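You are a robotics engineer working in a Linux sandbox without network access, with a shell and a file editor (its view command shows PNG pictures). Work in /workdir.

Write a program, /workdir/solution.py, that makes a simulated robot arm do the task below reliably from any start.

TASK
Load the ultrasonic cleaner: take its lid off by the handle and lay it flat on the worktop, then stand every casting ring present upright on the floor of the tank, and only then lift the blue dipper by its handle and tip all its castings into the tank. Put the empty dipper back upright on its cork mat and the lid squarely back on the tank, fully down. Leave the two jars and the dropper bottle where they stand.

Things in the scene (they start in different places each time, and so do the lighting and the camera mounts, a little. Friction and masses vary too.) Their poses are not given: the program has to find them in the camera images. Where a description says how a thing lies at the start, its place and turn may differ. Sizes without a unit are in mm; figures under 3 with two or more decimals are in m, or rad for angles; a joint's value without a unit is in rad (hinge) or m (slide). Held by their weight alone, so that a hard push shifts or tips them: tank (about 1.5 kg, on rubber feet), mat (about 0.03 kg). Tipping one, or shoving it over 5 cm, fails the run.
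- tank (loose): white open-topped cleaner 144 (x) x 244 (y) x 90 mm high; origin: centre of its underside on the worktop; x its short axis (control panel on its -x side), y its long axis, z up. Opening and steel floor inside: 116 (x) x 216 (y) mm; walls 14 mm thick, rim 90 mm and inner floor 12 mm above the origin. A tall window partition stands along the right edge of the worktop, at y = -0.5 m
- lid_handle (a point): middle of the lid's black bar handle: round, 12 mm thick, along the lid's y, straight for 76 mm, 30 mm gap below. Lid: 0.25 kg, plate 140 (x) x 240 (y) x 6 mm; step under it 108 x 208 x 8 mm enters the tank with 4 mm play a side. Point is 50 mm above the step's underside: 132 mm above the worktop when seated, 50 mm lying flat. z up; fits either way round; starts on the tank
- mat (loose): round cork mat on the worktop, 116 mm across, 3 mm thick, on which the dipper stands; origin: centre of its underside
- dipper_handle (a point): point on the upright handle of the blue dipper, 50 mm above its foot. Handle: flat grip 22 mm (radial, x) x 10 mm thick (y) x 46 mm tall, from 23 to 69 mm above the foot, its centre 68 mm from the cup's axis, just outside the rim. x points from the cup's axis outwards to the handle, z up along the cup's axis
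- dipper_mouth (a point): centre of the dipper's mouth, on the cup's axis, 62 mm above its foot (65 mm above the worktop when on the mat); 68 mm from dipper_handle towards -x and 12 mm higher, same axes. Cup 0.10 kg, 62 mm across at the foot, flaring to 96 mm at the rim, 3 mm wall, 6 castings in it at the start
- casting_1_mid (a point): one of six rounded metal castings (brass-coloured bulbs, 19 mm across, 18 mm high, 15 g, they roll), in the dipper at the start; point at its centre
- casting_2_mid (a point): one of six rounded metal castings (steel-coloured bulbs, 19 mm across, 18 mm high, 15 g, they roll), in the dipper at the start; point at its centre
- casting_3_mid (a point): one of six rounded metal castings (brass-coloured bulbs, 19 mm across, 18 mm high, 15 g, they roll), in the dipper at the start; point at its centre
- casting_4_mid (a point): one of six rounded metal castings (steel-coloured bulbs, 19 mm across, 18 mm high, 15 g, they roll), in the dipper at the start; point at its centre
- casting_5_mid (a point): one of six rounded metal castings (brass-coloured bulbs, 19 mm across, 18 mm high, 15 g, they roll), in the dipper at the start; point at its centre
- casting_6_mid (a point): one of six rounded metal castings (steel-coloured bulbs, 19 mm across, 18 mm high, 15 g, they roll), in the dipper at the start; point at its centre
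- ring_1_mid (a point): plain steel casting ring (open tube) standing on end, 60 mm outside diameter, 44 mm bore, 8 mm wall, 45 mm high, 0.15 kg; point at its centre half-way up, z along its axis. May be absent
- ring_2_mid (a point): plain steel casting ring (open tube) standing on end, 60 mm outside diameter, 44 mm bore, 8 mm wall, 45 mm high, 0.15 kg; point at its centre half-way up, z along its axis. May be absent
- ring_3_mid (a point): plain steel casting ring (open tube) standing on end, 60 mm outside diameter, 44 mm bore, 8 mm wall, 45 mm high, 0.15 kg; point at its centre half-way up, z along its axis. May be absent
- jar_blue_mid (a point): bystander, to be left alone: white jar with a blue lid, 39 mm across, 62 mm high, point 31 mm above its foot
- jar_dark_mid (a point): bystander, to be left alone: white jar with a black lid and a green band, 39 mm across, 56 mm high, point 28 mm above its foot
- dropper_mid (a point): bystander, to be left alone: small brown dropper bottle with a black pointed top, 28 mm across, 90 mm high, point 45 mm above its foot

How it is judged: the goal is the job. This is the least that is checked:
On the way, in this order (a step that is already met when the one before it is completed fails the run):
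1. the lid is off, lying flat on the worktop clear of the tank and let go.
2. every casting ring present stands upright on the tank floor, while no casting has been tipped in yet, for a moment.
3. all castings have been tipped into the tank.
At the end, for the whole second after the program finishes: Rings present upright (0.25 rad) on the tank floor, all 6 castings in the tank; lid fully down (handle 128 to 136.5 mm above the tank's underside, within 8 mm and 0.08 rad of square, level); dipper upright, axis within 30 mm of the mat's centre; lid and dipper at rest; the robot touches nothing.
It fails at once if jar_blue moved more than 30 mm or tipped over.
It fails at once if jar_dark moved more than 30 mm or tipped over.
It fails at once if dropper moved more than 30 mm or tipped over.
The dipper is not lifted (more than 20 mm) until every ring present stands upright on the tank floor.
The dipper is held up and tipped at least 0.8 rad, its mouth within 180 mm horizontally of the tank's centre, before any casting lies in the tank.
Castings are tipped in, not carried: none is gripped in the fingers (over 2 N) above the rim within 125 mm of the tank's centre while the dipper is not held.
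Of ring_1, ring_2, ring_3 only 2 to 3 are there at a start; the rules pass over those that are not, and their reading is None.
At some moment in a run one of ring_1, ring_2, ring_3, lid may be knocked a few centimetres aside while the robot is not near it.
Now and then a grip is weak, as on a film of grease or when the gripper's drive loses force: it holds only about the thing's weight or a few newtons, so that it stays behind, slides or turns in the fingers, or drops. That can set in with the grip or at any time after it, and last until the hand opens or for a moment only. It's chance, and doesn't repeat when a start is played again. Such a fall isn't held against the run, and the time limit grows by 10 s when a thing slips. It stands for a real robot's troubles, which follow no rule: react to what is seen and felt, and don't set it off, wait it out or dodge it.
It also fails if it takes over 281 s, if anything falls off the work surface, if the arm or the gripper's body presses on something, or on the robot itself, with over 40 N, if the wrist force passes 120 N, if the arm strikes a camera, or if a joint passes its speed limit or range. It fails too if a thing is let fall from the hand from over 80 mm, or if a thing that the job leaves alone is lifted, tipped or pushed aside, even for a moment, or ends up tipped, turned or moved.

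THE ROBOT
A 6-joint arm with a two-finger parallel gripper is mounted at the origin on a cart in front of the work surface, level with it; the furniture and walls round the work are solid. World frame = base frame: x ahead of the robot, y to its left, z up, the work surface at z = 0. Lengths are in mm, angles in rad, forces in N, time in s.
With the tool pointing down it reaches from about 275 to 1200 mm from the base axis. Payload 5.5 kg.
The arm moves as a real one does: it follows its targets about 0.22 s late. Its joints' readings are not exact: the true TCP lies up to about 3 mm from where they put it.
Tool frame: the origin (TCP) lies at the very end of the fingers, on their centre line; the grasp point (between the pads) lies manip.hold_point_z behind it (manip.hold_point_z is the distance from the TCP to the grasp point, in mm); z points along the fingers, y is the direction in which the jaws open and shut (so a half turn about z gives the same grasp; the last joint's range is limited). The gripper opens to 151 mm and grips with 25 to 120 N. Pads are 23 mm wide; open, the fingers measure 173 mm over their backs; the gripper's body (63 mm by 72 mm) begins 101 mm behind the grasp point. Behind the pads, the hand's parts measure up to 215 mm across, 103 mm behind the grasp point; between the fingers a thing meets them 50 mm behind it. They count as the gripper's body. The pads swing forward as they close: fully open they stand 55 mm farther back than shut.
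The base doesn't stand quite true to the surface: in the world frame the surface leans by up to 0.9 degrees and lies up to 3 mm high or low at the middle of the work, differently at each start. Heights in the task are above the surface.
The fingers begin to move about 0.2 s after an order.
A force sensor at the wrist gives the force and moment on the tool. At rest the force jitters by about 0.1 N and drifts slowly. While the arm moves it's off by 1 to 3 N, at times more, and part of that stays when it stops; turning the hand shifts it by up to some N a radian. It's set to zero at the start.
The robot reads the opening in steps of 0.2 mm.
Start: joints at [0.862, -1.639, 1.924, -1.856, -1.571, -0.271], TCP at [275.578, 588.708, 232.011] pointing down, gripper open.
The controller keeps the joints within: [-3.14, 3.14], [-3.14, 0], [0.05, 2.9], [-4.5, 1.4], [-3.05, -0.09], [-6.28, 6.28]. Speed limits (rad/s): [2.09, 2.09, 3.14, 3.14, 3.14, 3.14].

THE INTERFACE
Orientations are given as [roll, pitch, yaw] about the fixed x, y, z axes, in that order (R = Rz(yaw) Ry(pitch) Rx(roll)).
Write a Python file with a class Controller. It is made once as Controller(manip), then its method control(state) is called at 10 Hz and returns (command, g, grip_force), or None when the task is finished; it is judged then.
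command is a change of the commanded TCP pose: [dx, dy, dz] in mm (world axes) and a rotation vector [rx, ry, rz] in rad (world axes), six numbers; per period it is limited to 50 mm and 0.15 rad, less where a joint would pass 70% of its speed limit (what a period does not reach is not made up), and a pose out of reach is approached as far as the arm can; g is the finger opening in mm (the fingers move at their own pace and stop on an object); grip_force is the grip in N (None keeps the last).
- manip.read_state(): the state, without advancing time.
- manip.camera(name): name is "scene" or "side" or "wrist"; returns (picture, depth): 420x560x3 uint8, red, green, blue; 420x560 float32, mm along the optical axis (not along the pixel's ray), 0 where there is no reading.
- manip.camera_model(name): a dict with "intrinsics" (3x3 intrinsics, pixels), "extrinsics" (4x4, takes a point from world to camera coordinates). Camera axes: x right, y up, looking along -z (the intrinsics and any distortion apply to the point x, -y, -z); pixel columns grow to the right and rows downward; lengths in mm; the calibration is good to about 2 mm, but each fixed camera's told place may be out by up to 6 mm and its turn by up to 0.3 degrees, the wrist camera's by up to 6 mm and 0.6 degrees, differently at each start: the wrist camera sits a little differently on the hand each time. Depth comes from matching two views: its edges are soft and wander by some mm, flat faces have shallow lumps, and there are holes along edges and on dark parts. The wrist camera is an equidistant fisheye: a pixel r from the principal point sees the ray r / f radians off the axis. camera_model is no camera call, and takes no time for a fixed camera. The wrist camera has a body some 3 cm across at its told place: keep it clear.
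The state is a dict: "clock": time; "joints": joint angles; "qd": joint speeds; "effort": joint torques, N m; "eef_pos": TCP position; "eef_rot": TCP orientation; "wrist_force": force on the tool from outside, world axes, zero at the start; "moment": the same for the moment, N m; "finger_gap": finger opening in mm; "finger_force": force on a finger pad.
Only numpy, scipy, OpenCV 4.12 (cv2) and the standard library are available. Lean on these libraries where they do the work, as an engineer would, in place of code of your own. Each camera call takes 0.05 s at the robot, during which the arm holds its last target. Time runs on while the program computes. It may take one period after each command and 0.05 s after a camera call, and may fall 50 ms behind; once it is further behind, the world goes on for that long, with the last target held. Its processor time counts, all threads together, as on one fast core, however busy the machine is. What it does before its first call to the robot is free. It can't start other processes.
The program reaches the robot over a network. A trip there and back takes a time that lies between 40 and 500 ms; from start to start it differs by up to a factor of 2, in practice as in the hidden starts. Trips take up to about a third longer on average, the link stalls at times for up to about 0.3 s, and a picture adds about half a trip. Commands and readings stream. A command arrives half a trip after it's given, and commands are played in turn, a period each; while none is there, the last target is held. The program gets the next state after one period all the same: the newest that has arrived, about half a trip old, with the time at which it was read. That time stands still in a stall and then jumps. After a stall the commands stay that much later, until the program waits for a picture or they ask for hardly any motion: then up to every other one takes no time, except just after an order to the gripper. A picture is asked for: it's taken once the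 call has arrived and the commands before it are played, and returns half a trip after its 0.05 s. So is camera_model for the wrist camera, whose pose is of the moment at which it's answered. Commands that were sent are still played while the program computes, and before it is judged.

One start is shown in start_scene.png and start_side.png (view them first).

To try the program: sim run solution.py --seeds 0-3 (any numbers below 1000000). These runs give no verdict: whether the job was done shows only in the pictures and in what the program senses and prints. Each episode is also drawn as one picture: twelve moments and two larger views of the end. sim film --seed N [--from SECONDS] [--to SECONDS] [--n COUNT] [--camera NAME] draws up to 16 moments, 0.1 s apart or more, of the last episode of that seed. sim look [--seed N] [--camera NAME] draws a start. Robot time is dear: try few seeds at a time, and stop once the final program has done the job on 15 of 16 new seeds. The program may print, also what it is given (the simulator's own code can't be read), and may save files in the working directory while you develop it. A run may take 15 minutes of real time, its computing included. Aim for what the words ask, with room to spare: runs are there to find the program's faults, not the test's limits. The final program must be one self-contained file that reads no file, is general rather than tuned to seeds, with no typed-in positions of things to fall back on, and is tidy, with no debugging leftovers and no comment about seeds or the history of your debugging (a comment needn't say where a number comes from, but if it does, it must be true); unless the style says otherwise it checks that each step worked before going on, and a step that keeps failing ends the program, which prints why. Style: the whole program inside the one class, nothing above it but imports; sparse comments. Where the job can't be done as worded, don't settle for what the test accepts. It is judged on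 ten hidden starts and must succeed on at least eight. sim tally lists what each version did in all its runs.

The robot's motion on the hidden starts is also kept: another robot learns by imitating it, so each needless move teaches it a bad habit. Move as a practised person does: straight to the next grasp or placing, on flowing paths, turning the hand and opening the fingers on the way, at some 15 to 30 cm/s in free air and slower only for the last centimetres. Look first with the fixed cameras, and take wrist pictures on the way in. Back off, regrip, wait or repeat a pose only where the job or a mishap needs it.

View /workdir/start_scene.png

View /workdir/start_side.png

```bash
cd /workdir; ls -la; sim --help; sim run --help; sim look --help; sim film --help; nproc; python3 -V; python3 -c "import matplotlib; print(matplotlib.__version__)"
```

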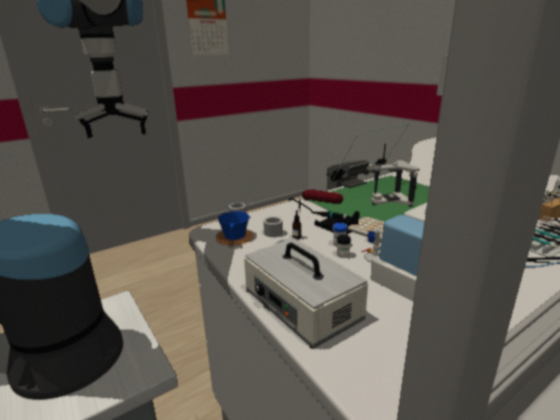

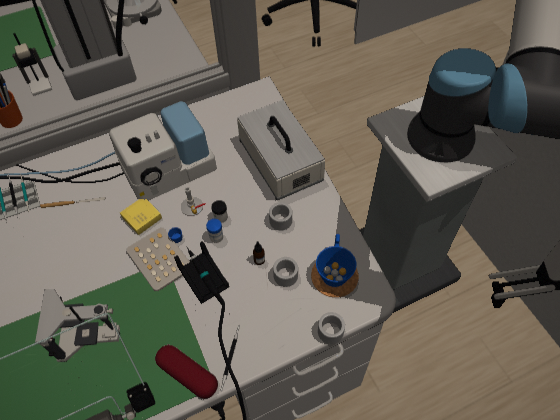

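```text
total 588
drwxr-xr-x  3 agent agent   4096 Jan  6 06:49 .
drwxr-xr-x 23 root  root    4096 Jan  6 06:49 ..
drwxr-xr-x  2 agent agent   4096 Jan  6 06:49 pics
-rw-r--r--  1 agent agent 276631 Jan  1  1970 start_scene.png
-rw-r--r--  1 agent agent 309546 Jan  1  1970 start_side.png
usage: sim [-h] {run,look,film,tally} ...

positional arguments:
  {run,look,film,tally}

options:
  -h, --help            show this help message and exit
usage: sim run [-h] [--seeds SEEDS] [--film] program

positional arguments:
  program

options:
  -h, --help     show this help message and exit
  --seeds SEEDS
  --film
usage: sim look [-h] [--seed SEED] [--camera CAMERA]

options:
  -h, --help       show this help message and exit
  --seed SEED
  --camera CAMERA
usage: sim film [-h] [--seed SEED] [--from START] [--to STOP] [--n N]
                [--camera CAMERA]

options:
  -h, --help       show this help message and exit
  --seed SEED
  --from START
  --to STOP
  --n N
  --camera CAMERA
4
Python 3.13.15
Traceback (most recent call last):
  File "<string>", line 1, in <module>
    import matplotlib; print(matplotlib.__version__)
    ^^^^^^^^^^^^^^^^^
ModuleNotFoundError: No module named 'matplotlib'
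```

```bash
cd /workdir; mkdir -p d; cat > cap.py <<'E'
import numpy as np, pickle, time, os
class Controller:
    def __init__(s, m):
        s.m=m
    def control(s, st):
        m=s.m
        out={'st':st}
        print(st, m.hold_point_z, [a for a in dir(m) if a[0]!='_'])
        for n in ('scene','side','wrist'):
            out[n]=[m.camera(n),m.camera(n),m.camera_model(n)]
            print(n,out[n][2], m.read_state()['clock'])
        pickle.dump(out,open('/workdir/d/cap_%d.pkl'%int(time.time()*1000),'wb'))
        return None
E
time sim run cap.py --seeds 0-7; ls d pics
```

```text
seed 0: ran (2.72 s)
  peaks (forces smoothed over 0.04 s; joint_speed as a share of its limit): {'wrist_N': 0.03, 'joint_speed': 0.0}
  printed:
    {'clock': 0.0, 'joints': array([ 0.86199268, -1.63870376,  1.92421362, -1.85629733, -1.57080095,
           -0.27101879]), 'qd': array([ 0.00064751, -0.00032624, -0.00058145, -0.00070462, -0.00046971,
            0.00014268]), 'effort': array([-2.47071475e-02, -4.04787517e+01, -4.71310991e+01, -4.52552486e+00,
           -3.12430656e-02,  2.84475139e-03]), 'eef_pos': array([275.57674764, 588.69945758, 232.00380668]), 'eef_rot': array([3.14159057e+00, 9.77326458e-06, 1.13301147e+00]), 'wrist_force': array([0., 0., 0.]), 'moment': array([-6.73817462e-05, -9.48082696e-04,  5.73505083e-04]), 'finger_force': 0.0, 'finger_gap': 150.72} 18.0 ['Unreachable', 'camera', 'camera_model', 'hold_point_z', 'read_state']
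    scene {'intrinsics': array([[373.82162092,   0.        , 276.45529117],
           [  0.        , 373.82162092, 211.78246645],
           [  0.        ,   0.        ,   1.        ]]), 'extrinsics': array([[ 8.16684486e-01, -5.75999726e-01, -3.53661682e-02,
            -3.97403341e+02],
           [ 2.39608808e-01,  2.82702827e-01,  9.28798542e-01,
            -2.56319223e+02],
           [-5.24989589e-01, -7.67009405e-01,  3.68893621e-01,
            -7.07677996e+02],
           [ 0.00000000e+00,  0.00000000e+00,  0.00000000e+00,
             1.00000000e+00]])} 0.375
    side {'intrinsics': array([[551.23964327,   0.        , 280.48969617],
           [  0.        , 551.23964327, 216.72369439],
           [  0.        ,   0.        ,   1.        ]]), 'extrinsics': array([[-9.24039698e-01,  3.82293282e-01, -1.57589261e-03,
             4.81163931e+02],
           [-3.18417552e-01, -7.67351562e-01,  5.56580491e-01,
             1.87532180e+02],
           [ 2.11567719e-01,  5.14804260e-01,  8.30792196e-01,
            -1.57330223e+03],
           [ 0.00000000e+00,  0.00000000e+00,  0.00000000e+00,
             1.00000000e+00]])} 0.8167
    wrist {'intrinsics': array([[331.83058235,   0.        , 284.75836915],
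           [  0.        , 331.83058235, 207.0678822 ],
           [  0.        ,   0.        ,   1.        ]]), 'extrinsics': array([[ 9.05813514e-01, -4.23675036e-01,  1.15856147e-03,
            -1.76284651e+01],
           [ 3.96032643e-01,  8.45736404e-01, -3.57614430e-01,
            -5.36271000e+02],
           [ 1.50532469e-01,  3.24390811e-01,  9.33868608e-01,
            -6.92736280e+02],
           [ 0.00000000e+00,  0.00000000e+00,  0.00000000e+00,
             1.00000000e+00]])} 1.35
seed 1: ran (2.29 s)
  peaks (forces smoothed over 0.04 s; joint_speed as a share of its limit): {'wrist_N': 0.03, 'joint_speed': 0.0}
  printed:
    {'clock': 0.0, 'joints': array([ 0.86200154, -1.63869586,  1.92420131, -1.85630594, -1.57079851,
           -0.27099566]), 'qd': array([ 0.00011791,  0.00020527, -0.0001654 , -0.00026795,  0.00195924,
            0.0007326 ]), 'effort': array([-6.63723304e-01, -3.92484572e+01, -4.73576741e+01, -4.57057942e+00,
           -3.36651204e-02,  6.61400640e-03]), 'eef_pos': array([275.57778804, 588.71069195, 232.00811634]), 'eef_rot': array([ 3.14158944e+00, -3.42808389e-06,  1.13299720e+00]), 'wrist_force': array([0., 0., 0.]), 'moment': array([0.01098882, 0.00732546, 0.00414071]), 'finger_force': 0.0, 'finger_gap': 150.72} 18.0 ['Unreachable', 'camera', 'camera_model', 'hold_point_z', 'read_state']
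    scene {'intrinsics': array([[373.82162092,   0.        , 276.45529117],
           [  0.        , 373.82162092, 211.78246645],
           [  0.        ,   0.        ,   1.        ]]), 'extrinsics': array([[ 8.16352188e-01, -5.77414572e-01, -1.27089253e-02,
            -4.14119294e+02],
           [ 2.31525182e-01,  3.07013915e-01,  9.23113507e-01,
            -2.61244339e+02],
           [-5.29117374e-01, -7.56528167e-01,  3.84317495e-01,
            -6.83988503e+02],
           [ 0.00000000e+00,  0.00000000e+00,  0.00000000e+00,
             1.00000000e+00]])} 0.275
    side {'intrinsics': array([[551.23964327,   0.        , 280.48969617],
           [  0.        , 551.23964327, 216.72369439],
           [  0.        ,   0.        ,   1.        ]]), 'extrinsics': array([[-9.18045130e-01,  3.96420242e-01,  6.64309895e-03,
             4.78687866e+02],
           [-3.23640340e-01, -7.58966786e-01,  5.65001193e-01,
             1.91932195e+02],
           [ 2.29019802e-01,  5.16546619e-01,  8.25063343e-01,
            -1.60684146e+03],
           [ 0.00000000e+00,  0.00000000e+00,  0.00000000e+00,
             1.00000000e+00]])} 0.575
    wrist {'intrinsics': array([[331.83058235,   0.        , 284.75836915],
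           [  0.        , 331.83058235, 207.0678822 ],
           [  0.        ,   0.        ,   1.        ]]), 'extrinsics': array([[ 9.05813578e-01, -4.23674895e-01,  1.15967095e-03,
            -1.76290939e+01],
           [ 3.96032839e-01,  8.45736230e-01, -3.57614625e-01,
            -5.36270767e+02],
           [ 1.50531563e-01,  3.24391451e-01,  9.33868532e-01,
            -6.92736585e+02],
           [ 0.00000000e+00,  0.00000000e+00,  0.00000000e+00,
             1.00000000e+00]])} 0.9583
seed 2: ran (2.63 s)
  peaks (forces smoothed over 0.04 s; joint_speed as a share of its limit): {'wrist_N': 0.03, 'joint_speed': 0.0}
  printed:
    {'clock': 0.0, 'joints': array([ 0.86201325, -1.63869547,  1.92420724, -1.85629827, -1.57080783,
           -0.27098865]), 'qd': array([-0.00024542, -0.00031592,  0.00011792,  0.00092639, -0.00014509,
           -0.00069232]), 'effort': array([ 1.26994412e-01, -4.07816459e+01, -4.70756239e+01, -4.51463884e+00,
           -2.78296800e-02, -5.16505047e-03]), 'eef_pos': array([275.56957503, 588.70665435, 232.00298905]), 'eef_rot': array([3.14158421e+00, 1.25511896e-05, 1.13300190e+00]), 'wrist_force': array([0., 0., 0.]), 'moment': array([-0.00016869,  0.00159644,  0.00120386]), 'finger_force': 0.0, 'finger_gap': 150.72} 18.0 ['Unreachable', 'camera', 'camera_model', 'hold_point_z', 'read_state']
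    scene {'intrinsics': array([[373.82162092,   0.        , 276.45529117],
           [  0.        , 373.82162092, 211.78246645],
           [  0.        ,   0.        ,   1.        ]]), 'extrinsics': array([[ 8.20011989e-01, -5.72346312e-01,  1.92443651e-04,
            -4.07920118e+02],
           [ 2.14510041e-01,  3.07644512e-01,  9.27006093e-01,
            -2.37814319e+02],
           [-5.30627723e-01, -7.60114829e-01,  3.75046219e-01,
            -7.10778039e+02],
           [ 0.00000000e+00,  0.00000000e+00,  0.00000000e+00,
             1.00000000e+00]])} 0.4167
    side {'intrinsics': array([[551.23964327,   0.        , 280.48969617],
           [  0.        , 551.23964327, 216.72369439],
           [  0.        ,   0.        ,   1.        ]]), 'extrinsics': array([[-9.15542473e-01,  4.02067753e-01, -1.11131277e-02,
             4.89101993e+02],
           [-3.45055923e-01, -7.70924323e-01,  5.35361652e-01,
             2.33424595e+02],
           [ 2.06684276e-01,  4.93980982e-01,  8.44549821e-01,
            -1.58689565e+03],
           [ 0.00000000e+00,  0.00000000e+00,  0.00000000e+00,
             1.00000000e+00]])} 0.7917
    wrist {'intrinsics': array([[331.83058235,   0.        , 284.75836915],
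           [  0.        , 331.83058235, 207.0678822 ],
           [  0.        ,   0.        ,   1.        ]]), 'extrinsics': array([[ 9.05813546e-01, -4.23674965e-01,  1.15891359e-03,
            -1.76260419e+01],
           [ 3.96032687e-01,  8.45736373e-01, -3.57614454e-01,
            -5.36271050e+02],
           [ 1.50532156e-01,  3.24390985e-01,  9.33868598e-01,
            -6.92735652e+02],
           [ 0.00000000e+00,  0.00000000e+00,  0.00000000e+00,
             1.00000000e+00]])} 1.2833
seed 3: ran (2.78 s)
  peaks (forces smoothed over 0.04 s; joint_speed as a share of its limit): {'wrist_N': 0.03, 'joint_speed': 0.0}
  printed:
    {'clock': 0.0, 'joints': array([ 0.86200483, -1.638697  ,  1.92419821, -1.85629905, -1.57078687,
           -0.27100017]), 'qd': array([-0.00038456,  0.00052156,  0.00084318, -0.00020098,  0.00104976,
           -0.00055543]), 'effort': array([ 7.67689711e-01, -4.10688440e+01, -4.70228334e+01, -4.49603021e+00,
            1.71932137e-02, -1.05785130e-03]), 'eef_pos': array([275.57161692, 588.71380994, 232.0100753 ]), 'eef_rot': array([-3.14158395e+00, -3.98926902e-06,  1.13300500e+00]), 'wrist_force': array([0., 0., 0.]), 'moment': array([-0.00865089,  0.00135497,  0.00659479]), 'finger_force': 0.0, 'finger_gap': 150.72} 18.0 ['Unreachable', 'camera', 'camera_model', 'hold_point_z', 'read_state']
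    scene {'intrinsics': array([[373.82162092,   0.        , 276.45529117],
           [  0.        , 373.82162092, 211.78246645],
           [  0.        ,   0.        ,   1.        ]]), 'extrinsics': array([[ 8.33670669e-01, -5.51164498e-01,  3.47981561e-02,
            -4.04908650e+02],
           [ 1.74652858e-01,  3.22900787e-01,  9.30178188e-01,
            -2.34312921e+02],
           [-5.23917546e-01, -7.69384674e-01,  3.65455370e-01,
            -6.99788858e+02],
           [ 0.00000000e+00,  0.00000000e+00,  0.00000000e+00,
             1.00000000e+00]])} 0.3667
    side {'intrinsics': array([[551.23964327,   0.        , 280.48969617],
           [  0.        , 551.23964327, 216.72369439],
           [  0.        ,   0.        ,   1.        ]]), 'extrinsics': array([[-9.36262898e-01,  3.51300136e-01, -1.59680813e-05,
             4.95027274e+02],
           [-2.97500308e-01, -7.92854825e-01,  5.31859749e-01,
             2.09682457e+02],
           [ 1.86829742e-01,  4.97965301e-01,  8.46832455e-01,
            -1.56602717e+03],
           [ 0.00000000e+00,  0.00000000e+00,  0.00000000e+00,
             1.00000000e+00]])} 0.8333
    wrist {'intrinsics': array([[331.83058235,   0.        , 284.75836915],
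           [  0.        , 331.83058235, 207.0678822 ],
           [  0.        ,   0.        ,   1.        ]]), 'extrinsics': array([[ 9.05813558e-01, -4.23674943e-01,  1.15845998e-03,
            -1.76274685e+01],
           [ 3.96032506e-01,  8.45736424e-01, -3.57614534e-01,
            -5.36270874e+02],
           [ 1.50532565e-01,  3.24390881e-01,  9.33868568e-01,
            -6.92736482e+02],
           [ 0.00000000e+00,  0.00000000e+00,  0.00000000e+00,
             1.00000000e+00]])} 1.4083
seed 4: ran (2.48 s)
  peaks (forces smoothed over 0.04 s; joint_speed as a share of its limit): {'wrist_N': 0.03, 'joint_speed': 0.0}
  printed:
    {'clock': 0.0, 'joints': array([ 0.86200361, -1.63869542,  1.92420459, -1.85629233, -1.57079663,
           -0.27100085]), 'qd': array([-2.53175526e-04,  2.20272591e-04, -4.15155466e-04, -1.31203809e-04,
           -5.86005948e-04,  2.72699393e-05]), 'effort': array([-4.75870616e-01, -3.93402979e+01, -4.73502344e+01, -4.56616179e+00,
           -3.46983723e-02, -3.91387191e-03]), 'eef_pos': array([275.57127443, 588.70624178, 232.00401387]), 'eef_rot': array([-3.14158942e+00,  1.27722151e-05,  1.13300446e+00]), 'wrist_force': array([0., 0., 0.]), 'moment': array([ 0.0015346 , -0.00287021,  0.01343119]), 'finger_force': 0.0, 'finger_gap': 150.72} 18.0 ['Unreachable', 'camera', 'camera_model', 'hold_point_z', 'read_state']
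    scene {'intrinsics': array([[373.82162092,   0.        , 276.45529117],
           [  0.        , 373.82162092, 211.78246645],
           [  0.        ,   0.        ,   1.        ]]), 'extrinsics': array([[ 8.17033692e-01, -5.76585974e-01, -2.13571271e-03,
            -4.10856400e+02],
           [ 2.39529224e-01,  3.36043677e-01,  9.10878915e-01,
            -2.58009358e+02],
           [-5.24482313e-01, -7.44730328e-01,  4.12668197e-01,
            -7.00131620e+02],
           [ 0.00000000e+00,  0.00000000e+00,  0.00000000e+00,
             1.00000000e+00]])} 0.3083
    side {'intrinsics': array([[551.23964327,   0.        , 280.48969617],
           [  0.        , 551.23964327, 216.72369439],
           [  0.        ,   0.        ,   1.        ]]), 'extrinsics': array([[-9.43472241e-01,  3.30507896e-01,  2.49932073e-02,
             5.14589069e+02],
           [-2.59424915e-01, -7.83279870e-01,  5.64952528e-01,
             1.51972203e+02],
           [ 2.06297947e-01,  5.26533167e-01,  8.24744797e-01,
            -1.59619880e+03],
           [ 0.00000000e+00,  0.00000000e+00,  0.00000000e+00,
             1.00000000e+00]])} 0.6833
    wrist {'intrinsics': array([[331.83058235,   0.        , 284.75836915],
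           [  0.        , 331.83058235, 207.0678822 ],
           [  0.        ,   0.        ,   1.        ]]), 'extrinsics': array([[ 9.05813543e-01, -4.23674971e-01,  1.15970996e-03,
            -1.76299452e+01],
           [ 3.96032940e-01,  8.45736226e-01, -3.57614522e-01,
            -5.36270813e+02],
           [ 1.50531514e-01,  3.24391360e-01,  9.33868571e-01,
            -6.92736737e+02],
           [ 0.00000000e+00,  0.00000000e+00,  0.00000000e+00,
             1.00000000e+00]])} 1.1333
seed 5: ran (2.46 s)
  peaks (forces smoothed over 0.04 s; joint_speed as a share of its limit): {'wrist_N': 0.03, 'joint_speed': 0.0}
  printed:
    {'clock': 0.0, 'joints': array([ 0.86200549, -1.63870467,  1.92420234, -1.8563126 , -1.57079501,
           -0.27101197]), 'qd': array([ 3.50534844e-04,  1.09065177e-03, -2.90563192e-04, -9.35401563e-04,
            3.47888638e-04,  5.20780090e-05]), 'effort': array([-2.83126962e-02, -4.07975839e+01, -4.70847797e+01, -4.50868307e+00,
           -4.83878759e-02,  3.32030673e-03]), 'eef_pos': array([275.575465  , 588.71393055, 232.01374849]), 'eef_rot': array([ 3.14158894e+00, -1.82777550e-05,  1.13301746e+00]), 'wrist_force': array([0., 0., 0.]), 'moment': array([-0.01292605, -0.00454623, -0.00110277]), 'finger_force': 0.0, 'finger_gap': 150.72} 18.0 ['Unreachable', 'camera', 'camera_model', 'hold_point_z', 'read_state']
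    scene {'intrinsics': array([[373.82162092,   0.        , 276.45529117],
           [  0.        , 373.82162092, 211.78246645],
           [  0.        ,   0.        ,   1.        ]]), 'extrinsics': array([[ 8.07724481e-01, -5.89179311e-01, -2.11873125e-02,
            -4.04046643e+02],
           [ 2.21254277e-01,  2.69621943e-01,  9.37203581e-01,
            -2.72454175e+02],
           [-5.46468396e-01, -7.61690060e-01,  3.48138686e-01,
            -6.68448062e+02],
           [ 0.00000000e+00,  0.00000000e+00,  0.00000000e+00,
             1.00000000e+00]])} 0.4667
    side {'intrinsics': array([[551.23964327,   0.        , 280.48969617],
           [  0.        , 551.23964327, 216.72369439],
           [  0.        ,   0.        ,   1.        ]]), 'extrinsics': array([[-8.99923541e-01,  4.36017095e-01, -5.16848950e-03,
             4.54369971e+02],
           [-3.70458015e-01, -7.58252568e-01,  5.36482901e-01,
             2.46171760e+02],
           [ 2.29996696e-01,  4.84708300e-01,  8.43895363e-01,
            -1.58982827e+03],
           [ 0.00000000e+00,  0.00000000e+00,  0.00000000e+00,
             1.00000000e+00]])} 0.7667
    wrist {'intrinsics': array([[331.83058235,   0.        , 284.75836915],
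           [  0.        , 331.83058235, 207.0678822 ],
           [  0.        ,   0.        ,   1.        ]]), 'extrinsics': array([[ 9.05813599e-01, -4.23674851e-01,  1.15962491e-03,
            -1.76264932e+01],
           [ 3.96032778e-01,  8.45736244e-01, -3.57614660e-01,
            -5.36270912e+02],
           [ 1.50531601e-01,  3.24391472e-01,  9.33868519e-01,
            -6.92735675e+02],
           [ 0.00000000e+00,  0.00000000e+00,  0.00000000e+00,
             1.00000000e+00]])} 1.125
seed 6: ran (2.25 s)
  peaks (forces smoothed over 0.04 s; joint_speed as a share of its limit): {'wrist_N': 0.03, 'joint_speed': 0.0}
  printed:
    {'clock': 0.0, 'joints': array([ 0.86199205, -1.6387061 ,  1.92420204, -1.8563028 , -1.57081089,
           -0.27099022]), 'qd': array([-2.70335961e-04,  8.05021922e-04, -1.73908048e-05, -6.36092429e-04,
           -5.55409180e-04,  1.60702579e-04]), 'effort': array([-5.72965904e-01, -3.95719288e+01, -4.73048672e+01, -4.55060814e+00,
           -3.66054634e-02,  3.22411305e-03]), 'eef_pos': array([275.58570621, 588.70319173, 232.01366555]), 'eef_rot': array([ 3.14157580e+00, -6.24612876e-06,  1.13298227e+00]), 'wrist_force': array([0., 0., 0.]), 'moment': array([ 0.00159878, -0.00865032,  0.00596471]), 'finger_force': 0.0, 'finger_gap': 150.72} 18.0 ['Unreachable', 'camera', 'camera_model', 'hold_point_z', 'read_state']
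    scene {'intrinsics': array([[373.82162092,   0.        , 276.45529117],
           [  0.        , 373.82162092, 211.78246645],
           [  0.        ,   0.        ,   1.        ]]), 'extrinsics': array([[ 8.14753295e-01, -5.79099835e-01, -2.86434706e-02,
            -4.02930679e+02],
           [ 2.46532207e-01,  3.01293706e-01,  9.21110186e-01,
            -2.87139125e+02],
           [-5.24784659e-01, -7.57539097e-01,  3.88246800e-01,
            -6.88829487e+02],
           [ 0.00000000e+00,  0.00000000e+00,  0.00000000e+00,
             1.00000000e+00]])} 0.275
    side {'intrinsics': array([[551.23964327,   0.        , 280.48969617],
           [  0.        , 551.23964327, 216.72369439],
           [  0.        ,   0.        ,   1.        ]]), 'extrinsics': array([[-9.21087801e-01,  3.89246642e-01,  9.18227930e-03,
             4.73895868e+02],
           [-3.24434919e-01, -7.80333273e-01,  5.34623200e-01,
             2.26239165e+02],
           [ 2.15265523e-01,  4.89455856e-01,  8.45040662e-01,
            -1.59279225e+03],
           [ 0.00000000e+00,  0.00000000e+00,  0.00000000e+00,
             1.00000000e+00]])} 0.5583
    wrist {'intrinsics': array([[331.83058235,   0.        , 284.75836915],
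           [  0.        , 331.83058235, 207.0678822 ],
           [  0.        ,   0.        ,   1.        ]]), 'extrinsics': array([[ 9.05813568e-01, -4.23674917e-01,  1.15959666e-03,
            -1.76289569e+01],
           [ 3.96032810e-01,  8.45736176e-01, -3.57614785e-01,
            -5.36270574e+02],
           [ 1.50531701e-01,  3.24391563e-01,  9.33868471e-01,
            -6.92736733e+02],
           [ 0.00000000e+00,  0.00000000e+00,  0.00000000e+00,
             1.00000000e+00]])} 0.925
seed 7: ran (2.47 s)
  peaks (forces smoothed over 0.04 s; joint_speed as a share of its limit): {'wrist_N': 0.04, 'joint_speed': 0.0}
  printed:
    {'clock': 0.0, 'joints': array([ 0.86199509, -1.63869509,  1.92420016, -1.85631571, -1.57079668,
           -0.27100899]), 'qd': array([-4.10759553e-04,  5.70356734e-05,  2.04679279e-04, -1.64630633e-04,
            1.08380862e-03, -8.39027477e-04]), 'effort': array([ 3.60270106e-01, -4.11255977e+01, -4.70145307e+01, -4.48508704e+00,
           -2.63421004e-02, -9.91960026e-03]), 'eef_pos': array([275.58401643, 588.71287488, 232.00958037]), 'eef_rot': array([ 3.14158848e+00, -1.37001684e-05,  1.13300408e+00]), 'wrist_force': array([0., 0., 0.]), 'moment': array([ 0.01019375, -0.00355311, -0.00941193]), 'finger_force': 0.0, 'finger_gap': 150.72} 18.0 ['Unreachable', 'camera', 'camera_model', 'hold_point_z', 'read_state']
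    scene {'intrinsics': array([[373.82162092,   0.        , 276.45529117],
           [  0.        , 373.82162092, 211.78246645],
           [  0.        ,   0.        ,   1.        ]]), 'extrinsics': array([[ 8.00218117e-01, -5.99486870e-01, -1.63235636e-02,
            -4.06126812e+02],
           [ 2.15531338e-01,  2.62085839e-01,  9.40668515e-01,
            -2.62894124e+02],
           [-5.59640249e-01, -7.56258227e-01,  3.38934044e-01,
            -6.87297864e+02],
           [ 0.00000000e+00,  0.00000000e+00,  0.00000000e+00,
             1.00000000e+00]])} 0.3083
    side {'intrinsics': array([[551.23964327,   0.        , 280.48969617],
           [  0.        , 551.23964327, 216.72369439],
           [  0.        ,   0.        ,   1.        ]]), 'extrinsics': array([[-9.30938377e-01,  3.65036444e-01,  1.01061095e-02,
             4.88355523e+02],
           [-3.01757013e-01, -7.84555750e-01,  5.41677930e-01,
             1.85702597e+02],
           [ 2.05660992e-01,  5.01219184e-01,  8.40525363e-01,
            -1.55405736e+03],
           [ 0.00000000e+00,  0.00000000e+00,  0.00000000e+00,
             1.00000000e+00]])} 0.675
    wrist {'intrinsics': array([[331.83058235,   0.        , 284.75836915],
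           [  0.        , 331.83058235, 207.0678822 ],
           [  0.        ,   0.        ,   1.        ]]), 'extrinsics': array([[ 9.05813527e-01, -4.23675004e-01,  1.15958842e-03,
            -1.76298668e+01],
           [ 3.96032880e-01,  8.45736120e-01, -3.57614838e-01,
            -5.36270364e+02],
           [ 1.50531762e-01,  3.24391593e-01,  9.33868451e-01,
            -6.92737640e+02],
           [ 0.00000000e+00,  0.00000000e+00,  0.00000000e+00,
             1.00000000e+00]])} 1.1167
8 run
d:
cap_1799218190185.pkl
cap_1799218190270.pkl
cap_1799218190374.pkl
cap_1799218190959.pkl
cap_1799218208105.pkl
cap_1799218208503.pkl
cap_1799218208928.pkl
cap_1799218210182.pkl

pics:

real	0m39.300s
user	0m0.039s
sys	0m0.008s
```

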